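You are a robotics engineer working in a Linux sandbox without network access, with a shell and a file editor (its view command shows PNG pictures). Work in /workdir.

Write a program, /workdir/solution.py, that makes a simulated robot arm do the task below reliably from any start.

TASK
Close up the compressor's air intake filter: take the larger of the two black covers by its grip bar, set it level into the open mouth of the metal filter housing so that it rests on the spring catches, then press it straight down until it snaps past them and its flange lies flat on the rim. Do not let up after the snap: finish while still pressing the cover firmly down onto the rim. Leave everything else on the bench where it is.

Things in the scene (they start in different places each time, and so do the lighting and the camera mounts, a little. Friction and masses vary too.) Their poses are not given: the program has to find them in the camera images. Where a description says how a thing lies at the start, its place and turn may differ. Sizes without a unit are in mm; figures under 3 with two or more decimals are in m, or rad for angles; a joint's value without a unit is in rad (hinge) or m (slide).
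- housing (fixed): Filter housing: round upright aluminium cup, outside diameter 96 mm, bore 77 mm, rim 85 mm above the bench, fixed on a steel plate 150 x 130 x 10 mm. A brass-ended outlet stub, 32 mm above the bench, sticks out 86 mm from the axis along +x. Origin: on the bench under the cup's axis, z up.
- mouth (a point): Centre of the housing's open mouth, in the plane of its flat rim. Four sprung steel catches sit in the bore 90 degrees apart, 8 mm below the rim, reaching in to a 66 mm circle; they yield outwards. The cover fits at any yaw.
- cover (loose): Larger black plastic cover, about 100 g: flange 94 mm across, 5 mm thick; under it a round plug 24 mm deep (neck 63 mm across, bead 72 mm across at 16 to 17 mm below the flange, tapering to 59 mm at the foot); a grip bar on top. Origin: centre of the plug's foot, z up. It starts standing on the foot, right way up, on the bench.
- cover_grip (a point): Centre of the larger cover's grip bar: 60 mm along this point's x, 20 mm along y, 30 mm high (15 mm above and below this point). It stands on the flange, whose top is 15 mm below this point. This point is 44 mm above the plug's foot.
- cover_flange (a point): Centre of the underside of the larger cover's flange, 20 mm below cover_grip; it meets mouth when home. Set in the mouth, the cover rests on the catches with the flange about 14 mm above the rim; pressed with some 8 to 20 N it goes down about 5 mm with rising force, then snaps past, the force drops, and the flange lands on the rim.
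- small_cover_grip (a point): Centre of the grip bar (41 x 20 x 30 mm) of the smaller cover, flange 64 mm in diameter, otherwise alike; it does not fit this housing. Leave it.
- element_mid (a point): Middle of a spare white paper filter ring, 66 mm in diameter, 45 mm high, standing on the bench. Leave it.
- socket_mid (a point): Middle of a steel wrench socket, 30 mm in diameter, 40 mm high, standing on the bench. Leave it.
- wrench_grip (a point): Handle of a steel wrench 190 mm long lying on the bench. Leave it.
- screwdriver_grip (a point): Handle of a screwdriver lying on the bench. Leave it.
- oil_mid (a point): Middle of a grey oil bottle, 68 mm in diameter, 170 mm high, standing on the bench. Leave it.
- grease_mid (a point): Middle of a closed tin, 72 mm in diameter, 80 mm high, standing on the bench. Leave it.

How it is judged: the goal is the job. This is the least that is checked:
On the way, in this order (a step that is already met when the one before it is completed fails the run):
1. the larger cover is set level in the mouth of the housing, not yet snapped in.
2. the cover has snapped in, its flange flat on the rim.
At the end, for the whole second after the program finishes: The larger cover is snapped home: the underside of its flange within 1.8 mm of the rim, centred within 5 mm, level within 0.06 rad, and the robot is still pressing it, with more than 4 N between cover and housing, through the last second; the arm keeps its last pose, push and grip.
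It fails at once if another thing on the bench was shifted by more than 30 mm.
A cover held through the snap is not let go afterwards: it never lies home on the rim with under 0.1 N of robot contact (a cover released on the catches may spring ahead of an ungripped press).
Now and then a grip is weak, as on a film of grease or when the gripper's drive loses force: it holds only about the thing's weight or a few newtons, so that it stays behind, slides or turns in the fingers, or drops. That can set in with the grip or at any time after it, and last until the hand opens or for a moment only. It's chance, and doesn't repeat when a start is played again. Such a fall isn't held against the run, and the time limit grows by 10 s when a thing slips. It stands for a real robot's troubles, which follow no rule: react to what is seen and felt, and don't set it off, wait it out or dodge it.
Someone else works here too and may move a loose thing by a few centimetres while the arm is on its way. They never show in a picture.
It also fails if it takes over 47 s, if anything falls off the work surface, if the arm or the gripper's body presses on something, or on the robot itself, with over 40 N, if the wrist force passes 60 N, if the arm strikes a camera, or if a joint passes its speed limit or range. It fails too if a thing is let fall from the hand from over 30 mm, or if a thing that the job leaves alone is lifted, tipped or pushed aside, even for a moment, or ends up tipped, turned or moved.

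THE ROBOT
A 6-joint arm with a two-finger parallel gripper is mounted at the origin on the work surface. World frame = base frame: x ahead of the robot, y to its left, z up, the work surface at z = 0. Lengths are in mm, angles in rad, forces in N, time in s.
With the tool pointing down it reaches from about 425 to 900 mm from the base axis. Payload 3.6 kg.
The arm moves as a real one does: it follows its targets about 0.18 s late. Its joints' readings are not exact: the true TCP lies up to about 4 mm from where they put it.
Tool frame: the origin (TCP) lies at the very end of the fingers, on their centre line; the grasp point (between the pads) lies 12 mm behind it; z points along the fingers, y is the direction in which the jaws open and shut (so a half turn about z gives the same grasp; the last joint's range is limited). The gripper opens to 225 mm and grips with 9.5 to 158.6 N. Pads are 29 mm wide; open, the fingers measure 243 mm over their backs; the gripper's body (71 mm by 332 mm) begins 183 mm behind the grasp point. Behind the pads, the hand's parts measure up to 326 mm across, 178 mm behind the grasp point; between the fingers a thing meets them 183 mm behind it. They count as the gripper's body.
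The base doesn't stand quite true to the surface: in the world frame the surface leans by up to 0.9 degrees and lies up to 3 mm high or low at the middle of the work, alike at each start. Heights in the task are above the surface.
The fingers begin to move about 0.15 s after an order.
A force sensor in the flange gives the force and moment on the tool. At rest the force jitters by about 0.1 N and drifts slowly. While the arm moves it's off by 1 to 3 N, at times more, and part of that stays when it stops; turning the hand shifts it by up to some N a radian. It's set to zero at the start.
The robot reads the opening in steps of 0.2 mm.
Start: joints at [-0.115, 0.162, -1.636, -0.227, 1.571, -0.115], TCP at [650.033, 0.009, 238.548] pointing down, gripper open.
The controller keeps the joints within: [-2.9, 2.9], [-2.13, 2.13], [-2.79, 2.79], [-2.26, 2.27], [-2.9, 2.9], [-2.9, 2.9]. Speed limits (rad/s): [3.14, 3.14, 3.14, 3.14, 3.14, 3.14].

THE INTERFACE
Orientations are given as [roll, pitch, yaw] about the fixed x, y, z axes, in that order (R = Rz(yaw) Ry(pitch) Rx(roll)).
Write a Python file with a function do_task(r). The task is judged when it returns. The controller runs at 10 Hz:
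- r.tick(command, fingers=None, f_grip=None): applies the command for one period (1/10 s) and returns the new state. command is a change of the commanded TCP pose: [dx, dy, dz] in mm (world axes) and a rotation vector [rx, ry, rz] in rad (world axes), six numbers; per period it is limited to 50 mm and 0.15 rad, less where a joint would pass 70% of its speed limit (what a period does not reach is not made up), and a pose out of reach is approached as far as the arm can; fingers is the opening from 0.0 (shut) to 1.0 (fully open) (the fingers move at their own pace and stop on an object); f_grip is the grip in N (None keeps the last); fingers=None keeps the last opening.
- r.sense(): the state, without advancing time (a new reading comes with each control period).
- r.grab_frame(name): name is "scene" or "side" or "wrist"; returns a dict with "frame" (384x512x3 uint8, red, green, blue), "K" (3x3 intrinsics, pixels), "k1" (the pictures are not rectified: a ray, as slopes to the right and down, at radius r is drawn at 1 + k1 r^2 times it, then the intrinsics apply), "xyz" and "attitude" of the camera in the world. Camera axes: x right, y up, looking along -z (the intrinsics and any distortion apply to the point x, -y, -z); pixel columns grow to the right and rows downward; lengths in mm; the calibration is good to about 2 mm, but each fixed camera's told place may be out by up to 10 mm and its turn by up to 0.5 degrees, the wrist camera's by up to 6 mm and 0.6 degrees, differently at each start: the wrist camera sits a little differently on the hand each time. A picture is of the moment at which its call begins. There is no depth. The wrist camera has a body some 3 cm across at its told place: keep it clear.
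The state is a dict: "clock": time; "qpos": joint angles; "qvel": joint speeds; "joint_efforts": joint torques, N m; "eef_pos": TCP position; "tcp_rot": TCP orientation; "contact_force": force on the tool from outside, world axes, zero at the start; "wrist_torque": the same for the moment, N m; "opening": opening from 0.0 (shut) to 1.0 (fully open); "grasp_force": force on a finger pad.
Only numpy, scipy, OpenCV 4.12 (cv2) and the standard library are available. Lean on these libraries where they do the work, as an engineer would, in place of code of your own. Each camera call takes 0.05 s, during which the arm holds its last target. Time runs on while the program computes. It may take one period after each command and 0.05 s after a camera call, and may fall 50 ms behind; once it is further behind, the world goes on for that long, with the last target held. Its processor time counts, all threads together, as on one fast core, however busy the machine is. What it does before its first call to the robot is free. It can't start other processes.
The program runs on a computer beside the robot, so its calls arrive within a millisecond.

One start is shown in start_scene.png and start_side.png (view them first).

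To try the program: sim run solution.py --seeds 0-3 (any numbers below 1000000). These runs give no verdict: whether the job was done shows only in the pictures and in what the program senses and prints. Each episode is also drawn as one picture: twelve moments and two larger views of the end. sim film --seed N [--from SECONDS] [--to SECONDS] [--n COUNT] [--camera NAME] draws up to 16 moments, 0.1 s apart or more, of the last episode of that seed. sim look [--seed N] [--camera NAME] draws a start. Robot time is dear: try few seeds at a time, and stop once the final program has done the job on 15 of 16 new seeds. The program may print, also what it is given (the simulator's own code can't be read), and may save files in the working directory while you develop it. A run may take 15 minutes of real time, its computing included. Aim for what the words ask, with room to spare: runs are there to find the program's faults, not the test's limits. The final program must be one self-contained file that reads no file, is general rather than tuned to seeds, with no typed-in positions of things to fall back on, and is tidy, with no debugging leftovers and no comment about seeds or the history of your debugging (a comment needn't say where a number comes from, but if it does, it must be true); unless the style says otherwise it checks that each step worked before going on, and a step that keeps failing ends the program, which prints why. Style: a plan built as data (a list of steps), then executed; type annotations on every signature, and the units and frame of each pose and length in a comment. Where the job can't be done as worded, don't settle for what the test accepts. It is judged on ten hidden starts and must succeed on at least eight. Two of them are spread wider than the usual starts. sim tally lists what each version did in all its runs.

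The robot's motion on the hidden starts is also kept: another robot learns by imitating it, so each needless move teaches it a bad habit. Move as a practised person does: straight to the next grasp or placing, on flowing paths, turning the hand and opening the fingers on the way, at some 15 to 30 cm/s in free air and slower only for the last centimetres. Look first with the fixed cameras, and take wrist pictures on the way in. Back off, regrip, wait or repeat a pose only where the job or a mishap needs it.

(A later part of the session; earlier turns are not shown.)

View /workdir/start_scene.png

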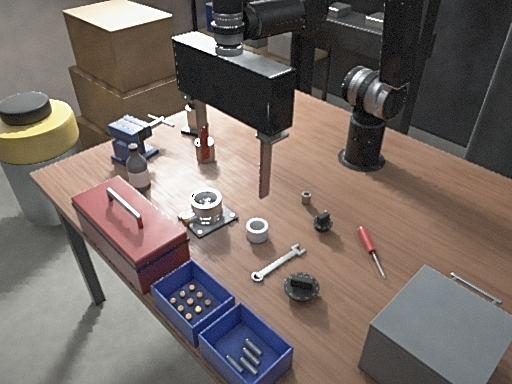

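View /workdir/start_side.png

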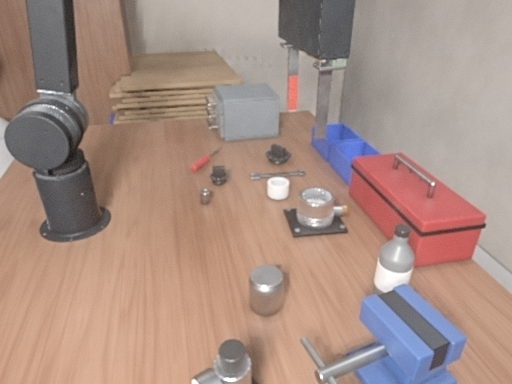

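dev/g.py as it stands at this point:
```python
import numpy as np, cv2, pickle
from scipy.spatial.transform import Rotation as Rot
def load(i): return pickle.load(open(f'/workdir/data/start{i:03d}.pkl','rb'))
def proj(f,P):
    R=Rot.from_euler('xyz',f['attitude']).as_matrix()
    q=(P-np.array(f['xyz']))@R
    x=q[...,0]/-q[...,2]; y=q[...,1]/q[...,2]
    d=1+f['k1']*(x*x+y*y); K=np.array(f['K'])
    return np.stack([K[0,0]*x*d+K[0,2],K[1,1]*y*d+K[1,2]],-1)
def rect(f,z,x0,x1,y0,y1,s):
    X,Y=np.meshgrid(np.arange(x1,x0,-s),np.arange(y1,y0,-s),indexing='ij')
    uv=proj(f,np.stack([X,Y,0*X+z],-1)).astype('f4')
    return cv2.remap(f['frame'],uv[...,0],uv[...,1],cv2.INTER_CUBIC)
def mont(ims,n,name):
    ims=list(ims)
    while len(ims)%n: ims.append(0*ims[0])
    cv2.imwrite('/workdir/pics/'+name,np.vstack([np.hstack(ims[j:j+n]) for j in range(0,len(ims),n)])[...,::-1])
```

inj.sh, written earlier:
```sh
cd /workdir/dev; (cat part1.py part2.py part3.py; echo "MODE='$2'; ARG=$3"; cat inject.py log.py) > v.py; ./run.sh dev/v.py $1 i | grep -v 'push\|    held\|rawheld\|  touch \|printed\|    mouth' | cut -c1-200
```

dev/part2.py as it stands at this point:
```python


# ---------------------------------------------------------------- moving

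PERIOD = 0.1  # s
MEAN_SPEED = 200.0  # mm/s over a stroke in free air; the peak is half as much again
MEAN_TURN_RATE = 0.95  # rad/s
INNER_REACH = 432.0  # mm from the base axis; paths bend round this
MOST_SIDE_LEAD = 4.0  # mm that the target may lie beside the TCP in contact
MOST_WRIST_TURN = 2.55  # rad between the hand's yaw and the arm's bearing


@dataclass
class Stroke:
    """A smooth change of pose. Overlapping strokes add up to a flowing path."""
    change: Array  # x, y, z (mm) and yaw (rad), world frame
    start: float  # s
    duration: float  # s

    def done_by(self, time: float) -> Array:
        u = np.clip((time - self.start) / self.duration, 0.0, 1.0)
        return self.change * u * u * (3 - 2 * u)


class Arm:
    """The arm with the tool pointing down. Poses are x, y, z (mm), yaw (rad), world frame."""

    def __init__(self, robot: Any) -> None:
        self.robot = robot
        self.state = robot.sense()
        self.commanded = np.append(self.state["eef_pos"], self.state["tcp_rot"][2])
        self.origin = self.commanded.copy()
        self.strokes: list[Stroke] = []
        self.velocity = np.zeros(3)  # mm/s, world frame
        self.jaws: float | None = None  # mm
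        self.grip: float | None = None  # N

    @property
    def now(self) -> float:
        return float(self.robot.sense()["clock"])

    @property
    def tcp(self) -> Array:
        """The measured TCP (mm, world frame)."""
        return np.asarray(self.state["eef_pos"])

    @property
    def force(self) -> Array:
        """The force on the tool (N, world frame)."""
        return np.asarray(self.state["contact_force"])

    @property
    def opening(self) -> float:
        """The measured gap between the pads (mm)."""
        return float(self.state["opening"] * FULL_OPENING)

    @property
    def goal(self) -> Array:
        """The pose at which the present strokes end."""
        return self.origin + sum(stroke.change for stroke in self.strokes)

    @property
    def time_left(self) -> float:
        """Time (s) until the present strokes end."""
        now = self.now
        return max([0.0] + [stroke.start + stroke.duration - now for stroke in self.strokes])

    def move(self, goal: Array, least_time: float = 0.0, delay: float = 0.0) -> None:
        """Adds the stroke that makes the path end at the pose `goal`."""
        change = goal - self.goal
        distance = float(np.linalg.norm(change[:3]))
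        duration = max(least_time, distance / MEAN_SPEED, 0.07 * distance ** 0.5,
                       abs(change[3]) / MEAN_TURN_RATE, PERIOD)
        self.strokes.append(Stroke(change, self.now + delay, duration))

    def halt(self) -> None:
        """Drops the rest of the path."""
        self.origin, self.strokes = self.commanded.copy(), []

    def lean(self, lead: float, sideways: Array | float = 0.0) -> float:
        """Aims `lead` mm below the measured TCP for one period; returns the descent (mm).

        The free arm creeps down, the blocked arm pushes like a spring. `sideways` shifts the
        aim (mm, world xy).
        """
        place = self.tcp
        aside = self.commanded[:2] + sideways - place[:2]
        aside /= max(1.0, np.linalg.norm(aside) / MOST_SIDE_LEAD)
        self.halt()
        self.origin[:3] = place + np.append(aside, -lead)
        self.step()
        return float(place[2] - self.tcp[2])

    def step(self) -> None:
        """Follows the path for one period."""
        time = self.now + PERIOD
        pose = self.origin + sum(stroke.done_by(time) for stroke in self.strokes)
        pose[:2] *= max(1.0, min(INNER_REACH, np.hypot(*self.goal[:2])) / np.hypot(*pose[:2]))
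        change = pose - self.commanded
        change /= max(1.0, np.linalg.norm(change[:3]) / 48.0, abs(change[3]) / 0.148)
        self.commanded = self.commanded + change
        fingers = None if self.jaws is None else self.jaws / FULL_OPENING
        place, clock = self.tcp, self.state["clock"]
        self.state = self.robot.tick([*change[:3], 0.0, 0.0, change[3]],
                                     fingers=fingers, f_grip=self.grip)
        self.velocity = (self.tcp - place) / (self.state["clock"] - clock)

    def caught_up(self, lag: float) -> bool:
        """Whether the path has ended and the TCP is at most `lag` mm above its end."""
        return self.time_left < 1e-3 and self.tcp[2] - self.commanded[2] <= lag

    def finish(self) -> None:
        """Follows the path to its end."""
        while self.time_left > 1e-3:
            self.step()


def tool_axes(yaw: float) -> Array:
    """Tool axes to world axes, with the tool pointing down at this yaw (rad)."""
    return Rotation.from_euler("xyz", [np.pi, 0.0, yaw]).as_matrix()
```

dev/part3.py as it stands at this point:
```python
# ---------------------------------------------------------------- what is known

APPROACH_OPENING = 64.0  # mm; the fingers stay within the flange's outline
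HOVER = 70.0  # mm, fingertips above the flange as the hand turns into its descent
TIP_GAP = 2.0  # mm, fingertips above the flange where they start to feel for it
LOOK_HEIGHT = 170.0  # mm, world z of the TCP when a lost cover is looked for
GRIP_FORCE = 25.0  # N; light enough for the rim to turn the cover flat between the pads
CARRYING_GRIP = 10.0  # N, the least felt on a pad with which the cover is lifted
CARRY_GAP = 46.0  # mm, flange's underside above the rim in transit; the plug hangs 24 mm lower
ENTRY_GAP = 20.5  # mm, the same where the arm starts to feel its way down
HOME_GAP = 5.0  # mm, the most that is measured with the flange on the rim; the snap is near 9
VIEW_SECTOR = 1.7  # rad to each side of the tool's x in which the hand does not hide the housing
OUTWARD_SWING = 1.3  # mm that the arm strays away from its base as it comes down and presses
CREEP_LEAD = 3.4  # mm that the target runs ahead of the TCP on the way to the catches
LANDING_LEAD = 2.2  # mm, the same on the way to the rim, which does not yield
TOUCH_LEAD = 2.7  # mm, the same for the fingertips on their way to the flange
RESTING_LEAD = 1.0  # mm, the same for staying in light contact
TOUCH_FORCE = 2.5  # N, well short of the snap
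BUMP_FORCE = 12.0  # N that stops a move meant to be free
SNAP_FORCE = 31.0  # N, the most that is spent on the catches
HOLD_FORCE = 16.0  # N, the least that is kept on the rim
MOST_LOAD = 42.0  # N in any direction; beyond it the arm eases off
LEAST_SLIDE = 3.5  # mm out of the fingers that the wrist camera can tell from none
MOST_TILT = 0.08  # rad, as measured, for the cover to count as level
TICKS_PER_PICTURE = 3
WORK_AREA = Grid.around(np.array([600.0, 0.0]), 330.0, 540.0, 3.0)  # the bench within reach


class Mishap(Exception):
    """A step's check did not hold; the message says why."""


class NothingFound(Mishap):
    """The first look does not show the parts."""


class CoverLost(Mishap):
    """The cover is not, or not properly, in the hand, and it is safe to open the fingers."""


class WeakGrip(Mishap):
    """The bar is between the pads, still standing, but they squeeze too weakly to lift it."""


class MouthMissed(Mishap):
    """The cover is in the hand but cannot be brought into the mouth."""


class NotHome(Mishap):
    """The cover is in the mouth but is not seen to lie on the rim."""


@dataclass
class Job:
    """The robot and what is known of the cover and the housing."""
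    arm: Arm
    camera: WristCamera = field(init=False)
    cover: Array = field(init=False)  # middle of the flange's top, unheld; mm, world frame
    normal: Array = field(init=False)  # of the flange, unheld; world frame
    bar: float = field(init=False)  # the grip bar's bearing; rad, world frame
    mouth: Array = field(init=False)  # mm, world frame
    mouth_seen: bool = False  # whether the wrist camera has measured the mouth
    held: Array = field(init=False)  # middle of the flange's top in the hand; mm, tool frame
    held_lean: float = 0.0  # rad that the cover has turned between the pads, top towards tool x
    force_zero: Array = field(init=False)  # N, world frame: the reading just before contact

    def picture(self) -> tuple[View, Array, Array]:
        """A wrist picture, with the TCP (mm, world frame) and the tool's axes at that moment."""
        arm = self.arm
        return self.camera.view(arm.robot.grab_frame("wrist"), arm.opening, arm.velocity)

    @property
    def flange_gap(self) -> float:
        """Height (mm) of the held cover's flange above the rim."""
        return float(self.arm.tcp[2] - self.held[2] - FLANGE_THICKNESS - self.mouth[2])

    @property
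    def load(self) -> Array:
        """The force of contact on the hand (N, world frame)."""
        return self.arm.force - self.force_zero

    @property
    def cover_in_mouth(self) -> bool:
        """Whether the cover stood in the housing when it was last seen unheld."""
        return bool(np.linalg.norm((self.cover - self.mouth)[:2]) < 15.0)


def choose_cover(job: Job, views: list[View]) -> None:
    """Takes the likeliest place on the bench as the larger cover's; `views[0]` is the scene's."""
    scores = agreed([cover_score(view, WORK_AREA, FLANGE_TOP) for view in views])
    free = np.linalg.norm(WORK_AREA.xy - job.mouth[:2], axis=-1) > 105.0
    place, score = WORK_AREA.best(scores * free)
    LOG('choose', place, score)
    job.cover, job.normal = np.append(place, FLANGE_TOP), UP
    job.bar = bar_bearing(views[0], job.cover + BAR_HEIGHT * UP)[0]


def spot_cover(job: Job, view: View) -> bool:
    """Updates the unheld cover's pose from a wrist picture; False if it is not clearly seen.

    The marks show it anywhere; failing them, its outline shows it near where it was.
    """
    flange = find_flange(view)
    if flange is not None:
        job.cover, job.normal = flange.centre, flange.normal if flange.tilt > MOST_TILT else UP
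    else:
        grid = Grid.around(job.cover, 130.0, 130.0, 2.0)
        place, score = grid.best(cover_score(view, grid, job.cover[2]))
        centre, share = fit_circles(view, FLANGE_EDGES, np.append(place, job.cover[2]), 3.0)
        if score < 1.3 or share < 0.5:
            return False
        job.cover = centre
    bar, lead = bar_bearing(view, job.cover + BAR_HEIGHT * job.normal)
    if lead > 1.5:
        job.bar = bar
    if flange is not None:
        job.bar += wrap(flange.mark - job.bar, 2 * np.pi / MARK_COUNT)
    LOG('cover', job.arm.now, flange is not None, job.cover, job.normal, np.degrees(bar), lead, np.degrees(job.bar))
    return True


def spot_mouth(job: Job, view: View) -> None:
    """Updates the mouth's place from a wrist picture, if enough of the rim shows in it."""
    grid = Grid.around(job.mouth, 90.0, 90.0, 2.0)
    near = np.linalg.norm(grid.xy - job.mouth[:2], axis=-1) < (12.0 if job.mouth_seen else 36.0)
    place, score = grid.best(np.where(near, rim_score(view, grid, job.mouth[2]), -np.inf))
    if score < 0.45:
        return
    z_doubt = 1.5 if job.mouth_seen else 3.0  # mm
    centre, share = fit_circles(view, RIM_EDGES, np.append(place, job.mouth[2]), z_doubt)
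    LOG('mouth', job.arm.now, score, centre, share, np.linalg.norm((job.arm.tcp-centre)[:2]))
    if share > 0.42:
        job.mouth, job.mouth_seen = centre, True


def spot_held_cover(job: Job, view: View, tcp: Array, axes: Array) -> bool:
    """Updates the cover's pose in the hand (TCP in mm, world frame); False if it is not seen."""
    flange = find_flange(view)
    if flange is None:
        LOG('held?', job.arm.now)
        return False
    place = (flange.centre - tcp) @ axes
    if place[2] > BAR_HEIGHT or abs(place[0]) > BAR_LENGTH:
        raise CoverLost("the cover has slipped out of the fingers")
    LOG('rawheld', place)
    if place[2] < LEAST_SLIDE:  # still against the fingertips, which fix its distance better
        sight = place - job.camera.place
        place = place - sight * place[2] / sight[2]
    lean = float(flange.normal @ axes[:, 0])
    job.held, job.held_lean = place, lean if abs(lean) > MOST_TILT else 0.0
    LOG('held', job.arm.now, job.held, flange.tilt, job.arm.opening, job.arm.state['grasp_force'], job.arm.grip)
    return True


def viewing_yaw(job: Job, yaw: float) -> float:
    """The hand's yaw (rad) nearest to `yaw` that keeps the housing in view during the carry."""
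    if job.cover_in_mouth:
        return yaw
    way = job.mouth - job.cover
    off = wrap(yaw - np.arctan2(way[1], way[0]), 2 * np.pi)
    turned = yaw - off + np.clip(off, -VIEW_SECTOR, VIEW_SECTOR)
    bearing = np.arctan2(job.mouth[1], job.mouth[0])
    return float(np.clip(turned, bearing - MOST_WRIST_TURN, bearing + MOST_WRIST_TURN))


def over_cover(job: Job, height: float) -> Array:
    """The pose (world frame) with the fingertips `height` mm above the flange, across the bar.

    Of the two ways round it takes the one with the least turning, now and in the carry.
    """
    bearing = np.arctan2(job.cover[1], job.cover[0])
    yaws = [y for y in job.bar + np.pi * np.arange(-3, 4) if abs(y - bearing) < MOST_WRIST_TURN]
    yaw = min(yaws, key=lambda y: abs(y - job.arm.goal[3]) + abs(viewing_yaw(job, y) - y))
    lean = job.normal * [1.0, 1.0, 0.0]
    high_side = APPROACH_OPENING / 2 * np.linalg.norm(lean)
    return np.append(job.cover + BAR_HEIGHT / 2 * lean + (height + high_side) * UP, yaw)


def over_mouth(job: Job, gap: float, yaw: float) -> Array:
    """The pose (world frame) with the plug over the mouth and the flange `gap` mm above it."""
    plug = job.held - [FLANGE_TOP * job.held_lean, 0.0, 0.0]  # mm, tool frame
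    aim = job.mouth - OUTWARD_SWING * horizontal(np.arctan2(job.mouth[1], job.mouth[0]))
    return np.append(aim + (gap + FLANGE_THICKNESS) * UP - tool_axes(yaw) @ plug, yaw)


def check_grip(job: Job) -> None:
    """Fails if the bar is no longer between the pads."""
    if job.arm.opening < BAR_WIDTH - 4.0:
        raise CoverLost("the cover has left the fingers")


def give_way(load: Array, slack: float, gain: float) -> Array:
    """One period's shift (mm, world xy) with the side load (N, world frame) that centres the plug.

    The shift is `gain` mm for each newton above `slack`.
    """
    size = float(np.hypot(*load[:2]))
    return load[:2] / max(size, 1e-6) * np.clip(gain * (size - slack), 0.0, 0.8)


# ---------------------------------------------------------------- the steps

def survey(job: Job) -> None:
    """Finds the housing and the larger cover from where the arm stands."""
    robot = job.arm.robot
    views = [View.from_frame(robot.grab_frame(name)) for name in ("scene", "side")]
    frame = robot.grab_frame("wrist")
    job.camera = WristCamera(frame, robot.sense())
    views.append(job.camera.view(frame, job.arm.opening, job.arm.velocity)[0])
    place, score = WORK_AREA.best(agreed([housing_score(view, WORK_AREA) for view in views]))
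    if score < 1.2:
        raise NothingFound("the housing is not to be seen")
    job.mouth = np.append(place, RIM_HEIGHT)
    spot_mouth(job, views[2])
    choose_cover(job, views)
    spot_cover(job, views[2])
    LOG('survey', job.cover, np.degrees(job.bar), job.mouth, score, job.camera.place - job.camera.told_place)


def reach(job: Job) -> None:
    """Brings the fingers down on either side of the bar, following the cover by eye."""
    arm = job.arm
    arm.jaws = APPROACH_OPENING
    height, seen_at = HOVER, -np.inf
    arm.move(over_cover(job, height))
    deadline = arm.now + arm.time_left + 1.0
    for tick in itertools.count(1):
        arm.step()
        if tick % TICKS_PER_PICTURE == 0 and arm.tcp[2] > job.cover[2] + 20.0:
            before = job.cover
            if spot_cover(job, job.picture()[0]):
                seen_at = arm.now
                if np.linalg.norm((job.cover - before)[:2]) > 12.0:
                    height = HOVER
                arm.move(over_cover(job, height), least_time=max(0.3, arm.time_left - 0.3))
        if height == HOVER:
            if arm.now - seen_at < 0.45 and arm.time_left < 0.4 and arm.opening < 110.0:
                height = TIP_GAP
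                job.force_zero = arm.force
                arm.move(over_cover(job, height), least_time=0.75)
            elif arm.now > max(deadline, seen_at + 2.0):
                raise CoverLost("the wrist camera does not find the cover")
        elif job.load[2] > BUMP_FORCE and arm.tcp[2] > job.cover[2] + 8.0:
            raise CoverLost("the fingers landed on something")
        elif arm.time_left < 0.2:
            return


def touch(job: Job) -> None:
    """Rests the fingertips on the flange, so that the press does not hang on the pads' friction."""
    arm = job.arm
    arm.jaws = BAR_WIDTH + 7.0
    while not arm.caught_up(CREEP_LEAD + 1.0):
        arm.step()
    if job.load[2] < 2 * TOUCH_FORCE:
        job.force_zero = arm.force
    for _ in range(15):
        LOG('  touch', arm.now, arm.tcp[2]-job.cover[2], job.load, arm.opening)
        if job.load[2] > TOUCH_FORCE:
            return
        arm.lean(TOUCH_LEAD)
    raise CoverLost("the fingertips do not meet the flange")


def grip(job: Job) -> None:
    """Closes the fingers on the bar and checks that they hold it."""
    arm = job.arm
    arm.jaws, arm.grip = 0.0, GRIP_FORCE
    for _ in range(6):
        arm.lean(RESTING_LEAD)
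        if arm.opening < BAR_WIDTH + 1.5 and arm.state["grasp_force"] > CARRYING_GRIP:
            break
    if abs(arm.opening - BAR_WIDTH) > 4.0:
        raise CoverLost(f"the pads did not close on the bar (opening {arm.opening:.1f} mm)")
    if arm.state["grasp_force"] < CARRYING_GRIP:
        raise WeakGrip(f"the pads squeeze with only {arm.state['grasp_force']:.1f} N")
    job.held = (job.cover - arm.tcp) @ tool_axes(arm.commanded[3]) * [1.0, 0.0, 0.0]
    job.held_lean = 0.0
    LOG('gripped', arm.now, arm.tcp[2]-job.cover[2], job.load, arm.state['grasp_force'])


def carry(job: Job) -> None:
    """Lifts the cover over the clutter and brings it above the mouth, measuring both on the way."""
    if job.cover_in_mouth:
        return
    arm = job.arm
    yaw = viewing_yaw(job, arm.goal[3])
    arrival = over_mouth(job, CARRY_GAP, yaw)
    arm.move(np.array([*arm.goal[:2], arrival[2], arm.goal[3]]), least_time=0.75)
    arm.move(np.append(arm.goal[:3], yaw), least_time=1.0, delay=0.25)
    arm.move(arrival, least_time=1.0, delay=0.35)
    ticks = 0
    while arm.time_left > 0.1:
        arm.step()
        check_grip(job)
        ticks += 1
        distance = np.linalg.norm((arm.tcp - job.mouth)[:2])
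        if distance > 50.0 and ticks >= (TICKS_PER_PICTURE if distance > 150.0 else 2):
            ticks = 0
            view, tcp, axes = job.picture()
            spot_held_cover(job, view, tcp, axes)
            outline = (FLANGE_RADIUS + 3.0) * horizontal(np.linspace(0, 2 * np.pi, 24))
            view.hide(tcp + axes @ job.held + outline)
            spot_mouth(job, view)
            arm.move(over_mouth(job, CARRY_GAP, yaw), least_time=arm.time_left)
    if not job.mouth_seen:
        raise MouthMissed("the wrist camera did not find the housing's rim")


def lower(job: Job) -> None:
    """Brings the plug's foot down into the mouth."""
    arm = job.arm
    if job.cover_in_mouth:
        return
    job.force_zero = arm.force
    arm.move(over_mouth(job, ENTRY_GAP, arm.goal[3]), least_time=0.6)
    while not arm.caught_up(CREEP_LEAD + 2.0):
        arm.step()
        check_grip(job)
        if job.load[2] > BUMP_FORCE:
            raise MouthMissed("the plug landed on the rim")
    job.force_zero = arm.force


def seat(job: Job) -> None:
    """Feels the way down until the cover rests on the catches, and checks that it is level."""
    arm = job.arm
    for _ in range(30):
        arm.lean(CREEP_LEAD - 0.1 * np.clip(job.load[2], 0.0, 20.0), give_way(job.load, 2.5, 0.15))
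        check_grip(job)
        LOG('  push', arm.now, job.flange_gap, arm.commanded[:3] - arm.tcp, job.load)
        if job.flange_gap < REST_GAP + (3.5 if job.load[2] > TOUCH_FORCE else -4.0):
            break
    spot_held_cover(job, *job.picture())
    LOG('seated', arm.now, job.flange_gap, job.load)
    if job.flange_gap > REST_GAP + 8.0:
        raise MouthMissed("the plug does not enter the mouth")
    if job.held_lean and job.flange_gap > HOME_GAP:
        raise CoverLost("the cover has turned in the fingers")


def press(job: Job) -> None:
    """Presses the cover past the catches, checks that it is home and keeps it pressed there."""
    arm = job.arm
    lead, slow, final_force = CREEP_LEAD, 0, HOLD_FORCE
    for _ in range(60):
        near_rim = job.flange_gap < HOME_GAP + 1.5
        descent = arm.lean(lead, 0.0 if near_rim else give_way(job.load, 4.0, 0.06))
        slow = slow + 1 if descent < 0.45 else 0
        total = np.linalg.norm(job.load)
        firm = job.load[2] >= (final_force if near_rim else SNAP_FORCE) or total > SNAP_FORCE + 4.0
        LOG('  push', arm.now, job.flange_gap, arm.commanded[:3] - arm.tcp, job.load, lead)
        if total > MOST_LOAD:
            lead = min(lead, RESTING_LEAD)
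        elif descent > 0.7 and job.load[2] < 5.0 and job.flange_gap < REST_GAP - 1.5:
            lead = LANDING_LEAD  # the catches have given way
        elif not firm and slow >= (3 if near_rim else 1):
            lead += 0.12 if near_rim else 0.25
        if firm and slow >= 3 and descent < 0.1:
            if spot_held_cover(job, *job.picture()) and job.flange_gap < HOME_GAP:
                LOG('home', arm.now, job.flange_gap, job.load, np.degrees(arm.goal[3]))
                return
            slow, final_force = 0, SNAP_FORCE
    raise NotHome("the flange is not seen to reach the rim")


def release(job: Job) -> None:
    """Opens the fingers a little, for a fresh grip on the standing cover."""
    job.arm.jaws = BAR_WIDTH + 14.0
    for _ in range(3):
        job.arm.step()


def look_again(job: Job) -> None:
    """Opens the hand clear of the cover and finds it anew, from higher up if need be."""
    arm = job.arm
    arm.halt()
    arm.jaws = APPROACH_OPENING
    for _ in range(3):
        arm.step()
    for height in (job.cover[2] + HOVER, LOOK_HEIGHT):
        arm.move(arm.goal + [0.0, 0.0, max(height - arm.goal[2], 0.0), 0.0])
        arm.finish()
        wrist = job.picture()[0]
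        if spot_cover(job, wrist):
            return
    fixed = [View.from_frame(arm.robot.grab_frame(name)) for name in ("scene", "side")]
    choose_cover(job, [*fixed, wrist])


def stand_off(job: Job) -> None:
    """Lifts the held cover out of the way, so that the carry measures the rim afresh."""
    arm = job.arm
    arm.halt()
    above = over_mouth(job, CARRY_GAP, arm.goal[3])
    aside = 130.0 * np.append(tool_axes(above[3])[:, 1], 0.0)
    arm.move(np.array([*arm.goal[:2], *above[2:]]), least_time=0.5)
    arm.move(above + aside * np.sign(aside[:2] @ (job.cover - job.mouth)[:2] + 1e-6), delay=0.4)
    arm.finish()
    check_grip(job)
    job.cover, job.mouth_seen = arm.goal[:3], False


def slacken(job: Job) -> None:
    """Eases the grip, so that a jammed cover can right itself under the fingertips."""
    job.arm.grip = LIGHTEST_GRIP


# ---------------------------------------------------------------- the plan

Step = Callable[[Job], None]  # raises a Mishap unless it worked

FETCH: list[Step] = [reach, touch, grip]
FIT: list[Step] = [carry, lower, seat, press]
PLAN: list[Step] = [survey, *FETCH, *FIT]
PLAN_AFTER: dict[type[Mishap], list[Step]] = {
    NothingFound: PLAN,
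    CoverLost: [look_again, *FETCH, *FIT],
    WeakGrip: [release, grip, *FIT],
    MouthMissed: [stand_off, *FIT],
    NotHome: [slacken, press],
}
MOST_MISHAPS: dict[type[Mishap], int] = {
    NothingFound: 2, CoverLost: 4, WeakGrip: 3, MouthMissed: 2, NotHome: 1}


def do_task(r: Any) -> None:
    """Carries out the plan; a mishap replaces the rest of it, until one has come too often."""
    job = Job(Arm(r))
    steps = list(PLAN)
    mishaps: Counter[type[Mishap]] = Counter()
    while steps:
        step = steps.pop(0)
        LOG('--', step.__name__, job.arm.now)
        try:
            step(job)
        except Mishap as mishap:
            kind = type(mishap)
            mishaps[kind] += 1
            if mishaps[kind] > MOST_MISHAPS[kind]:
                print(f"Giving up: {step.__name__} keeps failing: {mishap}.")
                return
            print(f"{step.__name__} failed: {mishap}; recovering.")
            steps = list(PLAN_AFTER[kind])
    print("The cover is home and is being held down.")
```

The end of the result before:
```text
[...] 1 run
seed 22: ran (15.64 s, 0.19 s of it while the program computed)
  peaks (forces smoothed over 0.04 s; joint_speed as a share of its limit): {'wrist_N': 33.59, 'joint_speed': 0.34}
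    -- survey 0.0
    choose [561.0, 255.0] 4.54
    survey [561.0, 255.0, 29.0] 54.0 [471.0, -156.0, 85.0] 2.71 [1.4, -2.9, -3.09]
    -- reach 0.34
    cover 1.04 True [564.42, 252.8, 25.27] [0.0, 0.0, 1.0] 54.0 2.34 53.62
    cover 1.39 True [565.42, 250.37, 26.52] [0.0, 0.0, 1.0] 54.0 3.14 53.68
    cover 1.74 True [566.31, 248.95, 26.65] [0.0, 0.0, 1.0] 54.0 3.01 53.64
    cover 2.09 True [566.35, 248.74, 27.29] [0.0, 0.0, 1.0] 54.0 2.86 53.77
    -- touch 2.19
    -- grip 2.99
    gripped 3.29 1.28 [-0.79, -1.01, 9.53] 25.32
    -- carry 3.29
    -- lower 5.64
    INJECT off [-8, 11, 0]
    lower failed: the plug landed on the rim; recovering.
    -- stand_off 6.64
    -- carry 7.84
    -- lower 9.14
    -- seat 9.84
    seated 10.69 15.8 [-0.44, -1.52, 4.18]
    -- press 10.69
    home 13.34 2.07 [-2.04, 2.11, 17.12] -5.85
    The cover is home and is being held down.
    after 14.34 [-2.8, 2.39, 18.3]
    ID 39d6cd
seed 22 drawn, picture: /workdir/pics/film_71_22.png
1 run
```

```bash
cd /workdir/dev; python3 - <<'E'
from g import *
np.set_printoptions(precision=1,suppress=True,linewidth=200)
for fn,t0,t1 in (('i019',11.4,19),('i020',6.3,9)):
  d=pickle.load(open(f'../data/{fn}.pkl','rb'))
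  for s,c in zip(d['states'],d['cmds']):
    if t0<s['clock']<t1 and (fn=='i020' or not 15.9<s['clock']<17.8): print(f"{s['clock']:.2f}",s['eef_pos'],s['contact_force'],f"{s['opening']*225:.1f}",np.array(c[0][:3]))
d=pickle.load(open(f'../data/i019.pkl','rb'))
F=[(s,f) for n,s,f in d['frames'] if n=='wrist']
ims=[]
for t in (4.65,5.65,7.4,9.8,11.95,12.4,15.55,16.5):
    s,f=min(F,key=lambda x:abs(x[0]['clock']-t)); ims.append(cv2.resize(f['frame'][90:330,110:370],None,fx=2,fy=2,interpolation=cv2.INTER_CUBIC))
mont(ims,4,'a.png')
E
```

View /workdir/pics/a.png

```text
11.45 [ 449.7 -206.   113.6] [ 0.7 -1.5 -0.9] 19.9 [ 0.   0.  -0.6]
11.55 [ 449.6 -205.9  112.5] [ 0.7 -1.3 -1. ] 19.9 [ 0.  0. -1.]
11.65 [ 449.6 -205.9  111.5] [ 0.8 -1.5 -0.6] 19.9 [ 0.   0.  -1.1]
11.75 [ 449.6 -206.   110.5] [ 0.9 -1.6 -0.8] 19.9 [ 0.   0.  -0.9]
11.85 [ 449.6 -206.   109.5] [ 1.1 -2.2 -0. ] 19.9 [ 0.  0. -1.]
11.95 [ 449.8 -206.1  108.7] [ 0.8 -3.3  0.8] 19.9 [ 0.   0.  -0.9]
12.10 [ 449.6 -206.1  107.4] [ 1.  -2.4 -0.1] 19.9 [0. 0. 0.]
12.20 [ 449.4 -205.9  106.9] [ 0.7 -2.1  0.1] 22.8 [0. 0. 0.]
12.30 [ 449.5 -205.9  106.8] [ 0.8 -2.3  0.1] 34.6 [0. 0. 0.]
12.40 [ 449.5 -206.   106.8] [ 0.9 -2.  -0.1] 47.9 [0. 0. 0.]
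12.55 [ 449.5 -205.9  106.8] [ 0.9 -1.4  0.3] 62.8 [ 0.2 -0.   5.4]
12.65 [ 447.9 -204.9  106.2] [ 0.5 -1.  -3.7] 63.9 [ 0.5 -0.  13.4]
12.75 [ 446.5 -204.   112.6] [-0.2 -1.7 -2.4] 63.9 [ 0.6 -0.  17.2]
12.85 [ 447.6 -204.7  126.1] [ 1.  -1.4 -1.3] 63.9 [ 0.6 -0.  16.8]
12.95 [ 448.5 -205.3  141.5] [ 1.3 -1.9 -0.1] 63.9 [ 0.4 -0.  12.2]
13.05 [ 449.2 -205.8  155.4] [ 0.8 -1.3  1.5] 63.9 [ 0.1 -0.   3.6]
13.20 [ 449.7 -206.1  167. ] [ 1.2 -1.3  1.2] 63.9 [ 0.  -0.1 -3.5]
13.30 [ 450.1 -206.4  168.9] [ 0.4 -0.6 -2.2] 63.9 [ 0.1 -0.1 -9. ]
13.40 [ 452.2 -207.7  169.6] [ 0.5 -1.3  3.8] 63.9 [  0.   -0.1 -12.2]
13.55 [ 453.4 -208.2  158.4] [ 0.3 -1.9  1.5] 63.9 [  0.1  -0.  -20.4]
13.65 [ 453.5 -208.1  145.1] [ 0.9 -1.5  0.8] 63.9 [  0.1  -0.1 -12.6]
13.75 [ 453.4 -207.9  131.2] [ 0.2 -0.9 -0.7] 63.9 [ 0.1 -0.  -8.9]
13.85 [ 453.2 -207.9  120.1] [ 1.3 -1.  -0.8] 61.0 [ 0.   0.  -3.3]
13.95 [ 453.1 -207.8  113. ] [ 0.9 -0.3 -0.6] 49.4 [0. 0. 0.]
14.05 [ 452.8 -207.4  109.1] [ 0.8 -1.  -0.3] 36.1 [0. 0. 0.]
14.15 [ 452.7 -206.9  107.5] [ 1.  -1.5 -0.1] 28.2 [0.  0.  1.3]
14.25 [ 452.6 -206.7  107.1] [ 0.9 -1.6  1.1] 27.2 [ 0.   0.  -1.7]
14.35 [ 452.5 -206.6  106.4] [ 0.9 -1.7  0.6] 27.0 [ 0.   0.  -0.3]
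14.45 [ 452.4 -206.4  105.6] [ 0.8 -1.7  0.7] 27.0 [ 0.   0.  -0.7]
14.55 [ 452.3 -206.4  104.8] [ 0.6 -1.6  0.2] 27.0 [ 0.   0.  -0.8]
14.65 [ 452.3 -206.4  104. ] [ 0.4 -1.5  0.3] 27.0 [ 0.   0.  -0.8]
14.75 [ 452.3 -206.4  103.2] [ 0.3 -1.6  0.3] 27.0 [ 0.   0.  -0.8]
14.85 [ 452.3 -206.4  102.5] [-0.2 -1.6  2.2] 27.0 [ 0.   0.  -0.8]
14.95 [ 452.4 -206.4  101.8] [ 0.9 -1.1  1.1] 27.0 [ 0.   0.  -0.7]
15.05 [ 452.3 -206.4  100.9] [ 1.2 -1.   1.7] 27.0 [ 0.   0.  -0.7]
15.15 [ 452.4 -206.5  100.3] [ 0.9 -0.7  3.4] 27.0 [ 0.   0.  -0.8]
15.25 [ 452.5 -206.5   99.7] [ 0.6 -0.3  4.8] 27.0 [0.  0.  1.1]
15.35 [ 452.5 -206.4   99.6] [4.7 1.1 2.5] 24.1 [ 0.   0.  -0.6]
15.45 [ 452.4 -206.4   99.6] [2.8 0.4 2.5] 20.9 [ 0.   0.  -0.1]
15.55 [ 452.5 -206.4   99.4] [2.5 2.3 7.3] 21.1 [ 0.   0.  -2.2]
15.70 [ 452.8 -206.7   98.3] [-1.6  1.1 12.5] 20.7 [0. 0. 0.]
15.80 [ 452.4 -206.4   97.4] [ 1.3 -2.  -0.2] 23.6 [0. 0. 0.]
15.90 [ 452.4 -206.4   97.1] [ 3.2 -1.6  1.9] 35.1 [0. 0. 0.]
17.85 [ 451.6 -209.    89.7] [ 0.6 -1.6 -0.3] 36.1 [0. 0. 0.]
17.95 [ 451.7 -209.    88.7] [ 0.7 -1.9  0.1] 28.2 [ 0.   0.  -0.3]
18.05 [ 451.7 -209.1   88.1] [-1.4 -0.8  4.9] 27.2 [ 0.   0.  -1.1]
18.15 [ 452.3 -209.4   88.1] [-1.2 -0.2  9.2] 27.0 [0.  0.  1.1]
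18.25 [ 452.2 -209.5   88.1] [-10.8   0.2  11.8] 24.1 [ 0.  0. -0.]
18.35 [ 452.  -209.8   88.1] [-4.6 -1.   9.4] 19.9 [ 0.  0. -0.]
18.45 [ 452.  -209.9   88.1] [-4.2  0.2  9.4] 19.9 [-0.4  0.1 -1.4]
18.60 [ 452.1 -210.    88. ] [-13.7   5.7  29.3] 19.9 [ 0.  0. -1.]
18.70 [ 452.3 -210.2   88. ] [-27.4  12.   52.3] 19.9 [ 0.  0. -0.]
6.39 [ 563.2 -129.3  131.2] [-2.2 -2.7  0.4] 19.9 [ 0.4 -1.  -1.8]
6.49 [ 564.8 -134.8  130.2] [-2.  -2.7  0.9] 19.9 [ 0.   0.  -4.7]
6.59 [ 565.  -136.9  127.1] [-3.6 -1.9 -2.1] 19.9 [ 0.   0.  -6.1]
6.69 [ 569.2 -139.2  126. ] [-2.2 -1.5  3. ] 22.8 [ 0.   0.  -6.1]
6.79 [ 568.9 -139.4  120. ] [-2.8 -0.9  0.5] 25.7 [ 0.   0.  -4.7]
6.89 [ 567.7 -139.   113.6] [-2.5 -1.  -0.2] 23.0 [ 0.   0.  -1.9]
6.99 [ 567.8 -139.   110.3] [-3.6 -0.2  8.6] 20.1 [0. 0. 0.]
7.09 [ 567.5 -138.9  108.6] [-3.9  0.3  5.9] 20.1 [0.  0.  1.2]
7.19 [ 567.1 -138.7  107.9] [-0.2  1.3  2.9] 20.1 [ 0.   0.  -1.8]
7.29 [ 566.6 -138.6  106.8] [-0.6  0.5 -1. ] 20.1 [ 0.2  0.1 -0.6]
7.39 [ 566.5 -138.6  105.9] [-1.6 -2.4  1.5] 20.1 [ 0.1  0.  -1.1]
7.49 [ 566.5 -138.6  104.8] [-1.2 -2.8  0.6] 20.1 [ 0.  -0.1 -0.9]
7.59 [ 566.5 -138.6  103.8] [-1.2 -3.1 -0. ] 20.1 [ 0.1 -0.1 -1. ]
7.69 [ 566.5 -138.6  102.7] [-0.4 -3.4 -0.9] 20.1 [ 0.1 -0.1 -1.1]
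7.79 [ 566.5 -138.6  101.6] [-1.2 -2.8 -0.3] 20.1 [ 0.2 -0.2 -1.1]
7.89 [ 566.6 -138.6  100.4] [-1.7 -1.8  0.1] 20.1 [ 0.1 -0.1 -1.1]
7.99 [ 566.7 -138.6   99.3] [-1.8 -1.9  0.2] 20.1 [ 0.  -0.  -1.1]
8.09 [ 567.2 -138.8   98.7] [-4.4 -1.1  6. ] 19.9 [ 0.   0.  -1.2]
8.19 [ 568.  -139.2   98.5] [-5.9  0.1 15.5] 19.9 [ 0.   0.  -0.6]
8.34 [ 569.  -139.5   98.4] [-8.   0.5 22.2] 19.9 [ 0.   0.  -0.2]
8.44 [ 569.3 -139.6   98.4] [-9.8  1.1 25. ] 19.9 [ 0.  0. -0.]
8.54 [ 569.3 -139.6   98.4] [-10.6   1.3  27.1] 19.9 [0. 0. 0.]
8.69 [ 569.4 -139.7   98.4] [-11.7   1.4  28.2] 19.9 [0 0 0]
8.79 [ 569.4 -139.7   98.4] [-11.8   2.   28.8] 19.9 [0 0 0]
8.89 [ 569.4 -139.7   98.4] [-11.9   1.9  28.8] 19.9 [0 0 0]
8.99 [ 569.4 -139.7   98.4] [-12.2   1.9  28.8] 19.9 [0 0 0]
```

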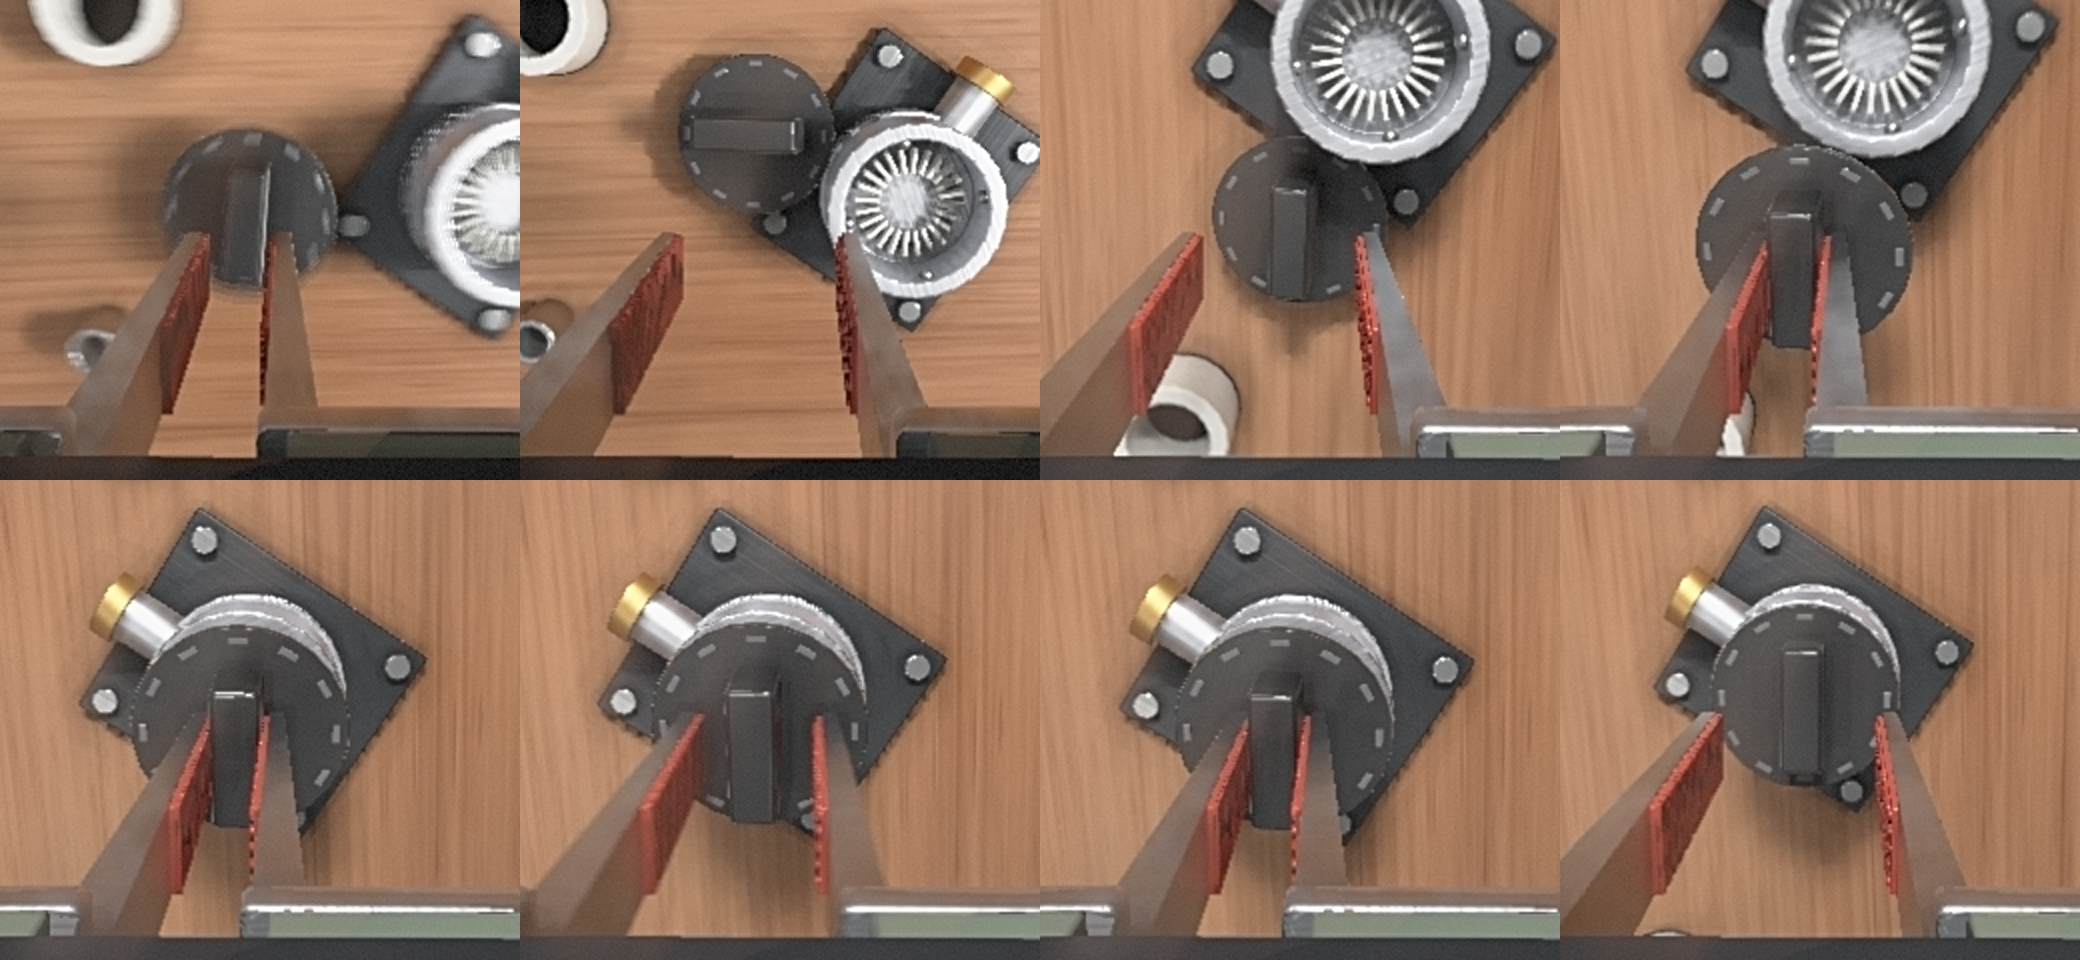

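```bash
cd /workdir/dev; python3 - <<'E'
def cut(a,b,new=''):
    global s
    i=s.index(a); j=s.index(b,i) if b else len(s); s=s[:i]+new+s[j:]
def rep(a,b):
    global s
    assert s.count(a)==1,a
    s=s.replace(a,b)
s=open('part2.py').read()
cut("def tool_axes",None)
rep('''@dataclass
class Stroke:''','''def orientation(pose: Array) -> Rotation:
    """Tool axes to world axes for a pose.

    A pose is, in the world frame: the TCP's x, y, z (mm), the yaw (rad) of the tool pointing
    down, and the angles (rad) by which the hand's upper end then leans towards x and y.
    """
    lean = Rotation.from_rotvec([-pose[5], pose[4], 0.0])
    return lean * Rotation.from_euler("xyz", [np.pi, 0.0, pose[3]])


def raised(pose: Array, z: float) -> Array:
    """The same pose (world frame) with the TCP at height z (mm)."""
    return np.array([*pose[:2], z, *pose[3:]])


@dataclass
class Stroke:''')
rep("change: Array  # x, y, z (mm) and yaw (rad), world frame","change: Array  # of the pose: mm and rad, world frame")
rep('''"""The arm with the tool pointing down. Poses are x, y, z (mm), yaw (rad), world frame."""''','''"""The arm and gripper, led along a path of strokes between poses (see `orientation`)."""''')
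rep('''np.append(self.state["eef_pos"], self.state["tcp_rot"][2])''','''np.array([*self.state["eef_pos"], self.state["tcp_rot"][2], 0.0, 0.0])''')
rep("abs(change[3]) / MEAN_TURN_RATE","np.linalg.norm(change[3:]) / MEAN_TURN_RATE")
rep('''abs(change[3]) / 0.148)
''','''np.linalg.norm(change[3:]) / 0.145)
        turn = orientation(self.commanded + change) * orientation(self.commanded).inv()
''')
rep('''self.robot.tick([*change[:3], 0.0, 0.0, change[3]],
                                     fingers''','''self.robot.tick([*change[:3], *turn.as_rotvec()], fingers''')
rep("and self.tcp[2] - self.commanded[2] <= lag","and abs(self.tcp[2] - self.commanded[2]) <= lag")
rep("at most `lag` mm above its end","within `lag` mm of its end's height")
rep('''    @property
    def force(self)''','''    @property
    def axes(self) -> Array:
        """Tool axes to world axes, as commanded."""
        return orientation(self.commanded).as_matrix()

    @property
    def force(self)''')
open('part2.py','w').write(s)

s=open('part3.py').read()
rep('''class NotHome''','''class CoverTilted(Mishap):
    """The cover has turned between the pads and does not sit level on the catches."""


class NotHome''')
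rep("return float(self.arm.tcp[2] - self.held[2] - FLANGE_THICKNESS - self.mouth[2])","flange_top = self.arm.tcp + self.arm.axes @ self.held\n        return float(flange_top[2] - FLANGE_THICKNESS - self.mouth[2])")
rep("MOST_TILT = 0.08  # rad, as measured, for the cover to count as level","MOST_TILT = 0.08  # rad, as measured, for the cover to count as level\nMOST_LEAN = 0.45  # rad that the hand leans to meet a tilted cover")
cut("    lean = job.normal * [1.0, 1.0, 0.0]","def check_grip",'''    lean = job.normal[:2] / max(1.0, np.linalg.norm(job.normal[:2]) / MOST_LEAN)
    return np.array([*(job.cover + height * job.normal), yaw, *lean])


def over_mouth(job: Job, gap: float, yaw: float) -> Array:
    """The pose (world frame) that holds the cover level, its flange `gap` mm above the mouth."""
    pose = np.array([0.0, 0.0, 0.0, yaw, *(-job.held_lean * horizontal(yaw)[:2])])
    aim = job.mouth - OUTWARD_SWING * horizontal(np.arctan2(job.mouth[1], job.mouth[0]))
    pose[:3] = aim + (gap + FLANGE_THICKNESS) * UP - orientation(pose).apply(job.held)
    return pose


''')
rep("    lean = float(flange.normal @ axes[:, 0])\n","    lean = float(np.clip(flange.normal @ axes[:, 0], -MOST_LEAN, MOST_LEAN))\n")
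rep("@ tool_axes(arm.commanded[3]) * [1.0, 0.0, 0.0]","@ arm.axes * [1.0, 0.0, 0.0]")
rep('''    arm.move(np.array([*arm.goal[:2], arrival[2], arm.goal[3]]), least_time=0.75)
    arm.move(np.append(arm.goal[:3], yaw), least_time=1.0, delay=0.25)
    arm.move(arrival, least_time=1.0, delay=0.35)
''','''    beside_housing = np.linalg.norm((arrival - arm.goal)[:2]) < 180.0
    arm.move(raised(arm.goal, arrival[2]), least_time=0.75)
    arm.move(np.append(arm.goal[:3], arrival[3:]), least_time=1.0, delay=0.25)
    arm.move(arrival, least_time=1.0, delay=0.55 if beside_housing else 0.35)
''')
cut("def lower(","def press(",'''def lower(job: Job) -> None:
    """Brings the plug's foot into the mouth, level and just short of the catches."""
    arm = job.arm
    if job.flange_gap < HOME_GAP:
        return
    if job.flange_gap > ENTRY_GAP:
        job.force_zero = arm.force
    arm.move(over_mouth(job, ENTRY_GAP, arm.goal[3]), least_time=0.6)
    for tick in itertools.count(1):
        arm.step()
        check_grip(job)
        if job.load[2] > BUMP_FORCE and job.flange_gap > REST_GAP + 3.5:
            raise MouthMissed("the plug landed on the rim")
        if tick == 1 and spot_held_cover(job, *job.picture()):
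            arm.move(over_mouth(job, ENTRY_GAP, arm.goal[3]), least_time=arm.time_left)
        if arm.caught_up(CREEP_LEAD + 2.0):
            break
    if job.load[2] < 2 * TOUCH_FORCE:
        job.force_zero = arm.force


def seat(job: Job) -> None:
    """Feels the way down until the cover rests on the catches."""
    arm = job.arm
    for tick in range(35):
        touching = job.load[2] > TOUCH_FORCE
        if job.flange_gap < REST_GAP + (3.5 if touching else -4.0):
            return
        if touching and tick % TICKS_PER_PICTURE == 0:
            spot_held_cover(job, *job.picture())
        arm.lean(CREEP_LEAD - 0.1 * np.clip(job.load[2], 0.0, 20.0), give_way(job.load, 2.5, 0.15))
        check_grip(job)
        LOG('  push', arm.now, job.flange_gap, arm.commanded[:3] - arm.tcp, job.load)
    raise MouthMissed("the plug does not enter the mouth")


def check_level(job: Job) -> None:
    """Checks that the seated cover has not turned between the pads."""
    lean = job.held_lean
    spot_held_cover(job, *job.picture())
    LOG('seated', job.arm.now, job.flange_gap, job.load)
    if abs(job.held_lean - lean) > MOST_TILT and job.flange_gap > HOME_GAP:
        raise CoverTilted("the cover does not sit level")


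''')
cut("    lead, slow, final_force = CREEP_LEAD","        slow = slow + 1",'''    near_rim = job.flange_gap < HOME_GAP + 1.5
    lead, slow, final_force = RESTING_LEAD if near_rim else CREEP_LEAD, 0, HOLD_FORCE
    for _ in range(60):
        descent = arm.lean(lead, 0.0 if near_rim else give_way(job.load, 4.0, 0.06))
        if not near_rim and job.flange_gap < HOME_GAP + 1.5:
            near_rim, lead = True, min(lead, LANDING_LEAD)
''')
rep("arm.move(arm.goal + [0.0, 0.0, max(height - arm.goal[2], 0.0), 0.0])","arm.move(raised(arm.goal, max(height, arm.goal[2])))")
cut("    aside = 130.0","    arm.finish()\n    check_grip",'''    aside = 130.0 * arm.axes[:2, 1]  # mm, world xy
    arm.move(raised(arm.goal, above[2]), least_time=0.5)
    above[:2] += aside if aside @ (job.cover - job.mouth)[:2] > 0.0 else -aside
    arm.move(above, delay=0.4)
''')
rep("[carry, lower, seat, press]","[carry, lower, seat, check_level, press]")
rep("    NotHome: [slacken","    CoverTilted: [lower, seat, press],\n    NotHome: [slacken")
rep("MouthMissed: 2, NotHome","MouthMissed: 2, CoverTilted: 3, NotHome")
open('part3.py','w').write(s)
E
bash inj.sh 19 drop 250; bash inj.sh 20 drop 30;  bash inj.sh 21 drop 150; bash inj.sh 23 drop 380
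```

```text
seed 19: ran (17.15 s, 0.2 s of it while the program computed)
  peaks (forces smoothed over 0.04 s; joint_speed as a share of its limit): {'wrist_N': 27.2, 'joint_speed': 0.52}
    -- survey 0.0
    choose [444.0, 87.0] 4.38
    survey [444.0, 87.0, 29.0] 168.0 [447.0, -213.0, 85.0] 2.68 [-0.35, 1.73, -0.9]
    -- reach 0.35
    cover 1.4 True [441.59, 91.69, 22.46] [0.0, 0.0, 1.0] 177.0 2.46 178.12
    cover 1.75 True [443.44, 90.08, 25.53] [0.0, 0.0, 1.0] 177.0 2.46 178.62
    cover 2.1 True [443.78, 89.27, 26.5] [0.0, 0.0, 1.0] 177.0 2.17 178.55
    -- touch 2.2
    -- grip 3.0
    gripped 3.3 1.93 [0.83, -2.14, 16.09] 31.33
    -- carry 3.3
    INJECT drop 4.3 230.8
    carry failed: the cover has slipped out of the fingers; recovering.
    -- look_again 4.7
    cover 5.7 True [485.63, -123.25, 27.59] [0.12, 0.12, 0.98] 84.0 2.93 87.63
    -- reach 5.7
    cover 6.05 True [485.92, -123.27, 27.68] [0.12, 0.12, 0.98] 87.0 2.81 87.46
    cover 6.4 True [486.05, -123.28, 28.0] [0.12, 0.13, 0.98] 87.0 3.38 86.95
    cover 6.75 True [486.37, -122.91, 29.53] [0.11, 0.17, 0.98] 87.0 2.3 86.8
    cover 7.1 True [486.86, -122.87, 29.43] [0.14, 0.18, 0.97] 87.0 3.67 87.17
    -- touch 7.65
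    -- grip 8.55
    gripped 8.85 2.25 [3.07, -0.49, 13.57] 30.64
    -- carry 8.85
    -- lower 10.3
    -- seat 10.95
    -- check_level 11.95
    seated 12.0 14.75 [1.52, -0.02, 3.85]
    -- press 12.0
    home 14.85 -0.15 [-4.14, 2.72, 22.74] -92.83
    The cover is home and is being held down.
    after 15.85 [-5.82, 3.69, 25.96]
    ID b09346
seed 19 drawn, picture: /workdir/pics/film_72_19.png
1 run
seed 20: stopped at 6.83 s: the force at the wrist passed 60 N (6.83 s, 0.18 s of it while the program computed)
  peaks (forces smoothed over 0.04 s; joint_speed as a share of its limit): {'wrist_N': 61.72, 'joint_speed': 0.28}; upsets: ['cover was moved 26 mm at 1.3 s']
    -- survey 0.0
    choose [426.0, 243.0] 4.11
    survey [426.0, 243.0, 29.0] 45.0 [566.68, -137.72, 81.16] 3.93 [0.43, -1.46, 1.97]
    -- reach 0.33
    cover 1.73 True [398.47, 263.4, 31.14] [0.0, 0.0, 1.0] 51.0 2.0 50.39
    cover 2.08 True [398.99, 262.63, 28.43] [0.0, 0.0, 1.0] 51.0 1.94 50.37
    cover 2.43 True [399.23, 262.6, 28.89] [0.0, 0.0, 1.0] 51.0 2.74 50.82
    -- touch 2.53
    -- grip 3.53
    gripped 3.83 0.5 [-0.04, -2.38, 13.3] 25.72
    -- carry 3.83
    INJECT drop 6.28 21.97
    -- lower 6.28
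    ID 58013a
seed 20 drawn, picture: /workdir/pics/film_73_20.png
1 run
seed 21: ran (18.09 s, 0.19 s of it while the program computed)
  peaks (forces smoothed over 0.04 s; joint_speed as a share of its limit): {'wrist_N': 18.58, 'joint_speed': 0.51}
    -- survey 0.0
    choose [561.0, 267.0] 4.4
    survey [561.0, 267.0, 29.0] 144.0 [559.66, -76.82, 82.19] 3.8 [-2.45, -3.11, 0.95]
    -- reach 0.34
    cover 1.74 True [558.7, 272.46, 28.36] [0.0, 0.0, 1.0] 144.0 2.48 143.04
    cover 2.09 True [558.73, 272.96, 26.89] [0.0, 0.0, 1.0] 144.0 2.71 142.92
    -- touch 2.29
    -- grip 3.19
    gripped 3.49 1.69 [1.11, 1.16, 7.65] 30.35
    -- carry 3.49
    INJECT drop 4.99 149.99
    carry failed: the cover has left the fingers; recovering.
    -- look_again 5.59
    choose [564.0, 51.0] 2.94
    -- reach 6.69
    cover 7.74 True [560.49, 15.57, 56.74] [0.03, 0.31, 0.95] 144.0 2.16 143.98
    cover 8.09 True [561.71, 15.82, 62.78] [0.01, 0.36, 0.93] 144.0 2.47 144.13
    cover 8.44 True [561.11, 16.03, 59.86] [0.05, 0.35, 0.94] 144.0 2.06 144.26
    cover 8.79 True [561.53, 16.92, 60.8] [0.04, 0.34, 0.94] 141.0 2.6 143.99
    cover 9.14 True [561.92, 17.29, 61.58] [0.04, 0.35, 0.94] 144.0 1.9 144.27
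    -- touch 9.34
    -- grip 10.04
    gripped 10.34 0.28 [1.74, 0.3, 6.75] 26.13
    -- carry 10.34
    -- lower 11.84
    -- seat 12.59
    -- check_level 13.29
    seated 13.34 16.11 [0.91, 0.82, 3.43]
    -- press 13.34
    home 15.79 1.61 [-3.95, 1.71, 17.25] -35.73
    The cover is home and is being held down.
    after 16.79 [-3.66, 1.32, 18.43]
    ID c999d8
seed 21 drawn, picture: /workdir/pics/film_74_21.png
1 run
seed 23: ran (17.51 s, 0.21 s of it while the program computed)
  peaks (forces smoothed over 0.04 s; joint_speed as a share of its limit): {'wrist_N': 17.53, 'joint_speed': 0.27}; upsets: ['cover was moved 27 mm at 1.3 s']
    -- survey 0.0
    choose [435.0, 252.0] 4.39
    survey [435.0, 252.0, 29.0] 57.0 [585.0, -219.0, 85.0] 2.79 [1.32, -2.77, 3.97]
    -- reach 0.36
    cover 1.41 True [455.94, 266.21, 27.97] [0.0, 0.0, 1.0] 48.0 2.76 48.1
    cover 1.76 True [456.77, 264.15, 27.8] [0.0, 0.0, 1.0] 48.0 2.64 48.07
    cover 2.11 True [457.07, 263.33, 28.05] [0.0, 0.0, 1.0] 48.0 2.9 48.12
    cover 2.46 True [457.23, 263.87, 29.17] [0.0, 0.0, 1.0] 48.0 2.31 48.26
    -- touch 2.56
    -- grip 3.46
    gripped 3.76 -0.04 [-1.01, -0.8, 13.01] 26.26
    -- carry 3.76
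    INJECT drop 5.11 374.38
    carry failed: the cover has slipped out of the fingers; recovering.
    -- look_again 5.51
    cover 6.51 True [495.34, 120.89, 25.24] [0.0, 0.0, 1.0] 21.0 1.97 21.56
    -- reach 6.51
    cover 6.86 True [495.23, 120.26, 25.57] [0.0, 0.0, 1.0] 21.0 1.86 21.67
    cover 7.21 True [495.97, 118.24, 27.0] [0.0, 0.0, 1.0] 21.0 2.24 21.62
    cover 7.56 True [496.14, 118.31, 28.16] [0.0, 0.0, 1.0] 21.0 2.46 21.64
    -- touch 7.76
    -- grip 8.76
    gripped 9.06 0.18 [-1.66, 0.08, 11.83] 28.97
    -- carry 9.06
    -- lower 11.06
    -- seat 11.81
    -- check_level 12.51
    seated 12.56 16.23 [0.84, -0.25, 2.66]
    -- press 12.56
    home 15.21 1.72 [-2.48, 1.7, 16.75] 21.64
    The cover is home and is being held down.
    after 16.21 [-3.17, 4.29, 17.36]
    ID 9f2c8b
seed 23 drawn, picture: /workdir/pics/film_75_23.png
1 run
```

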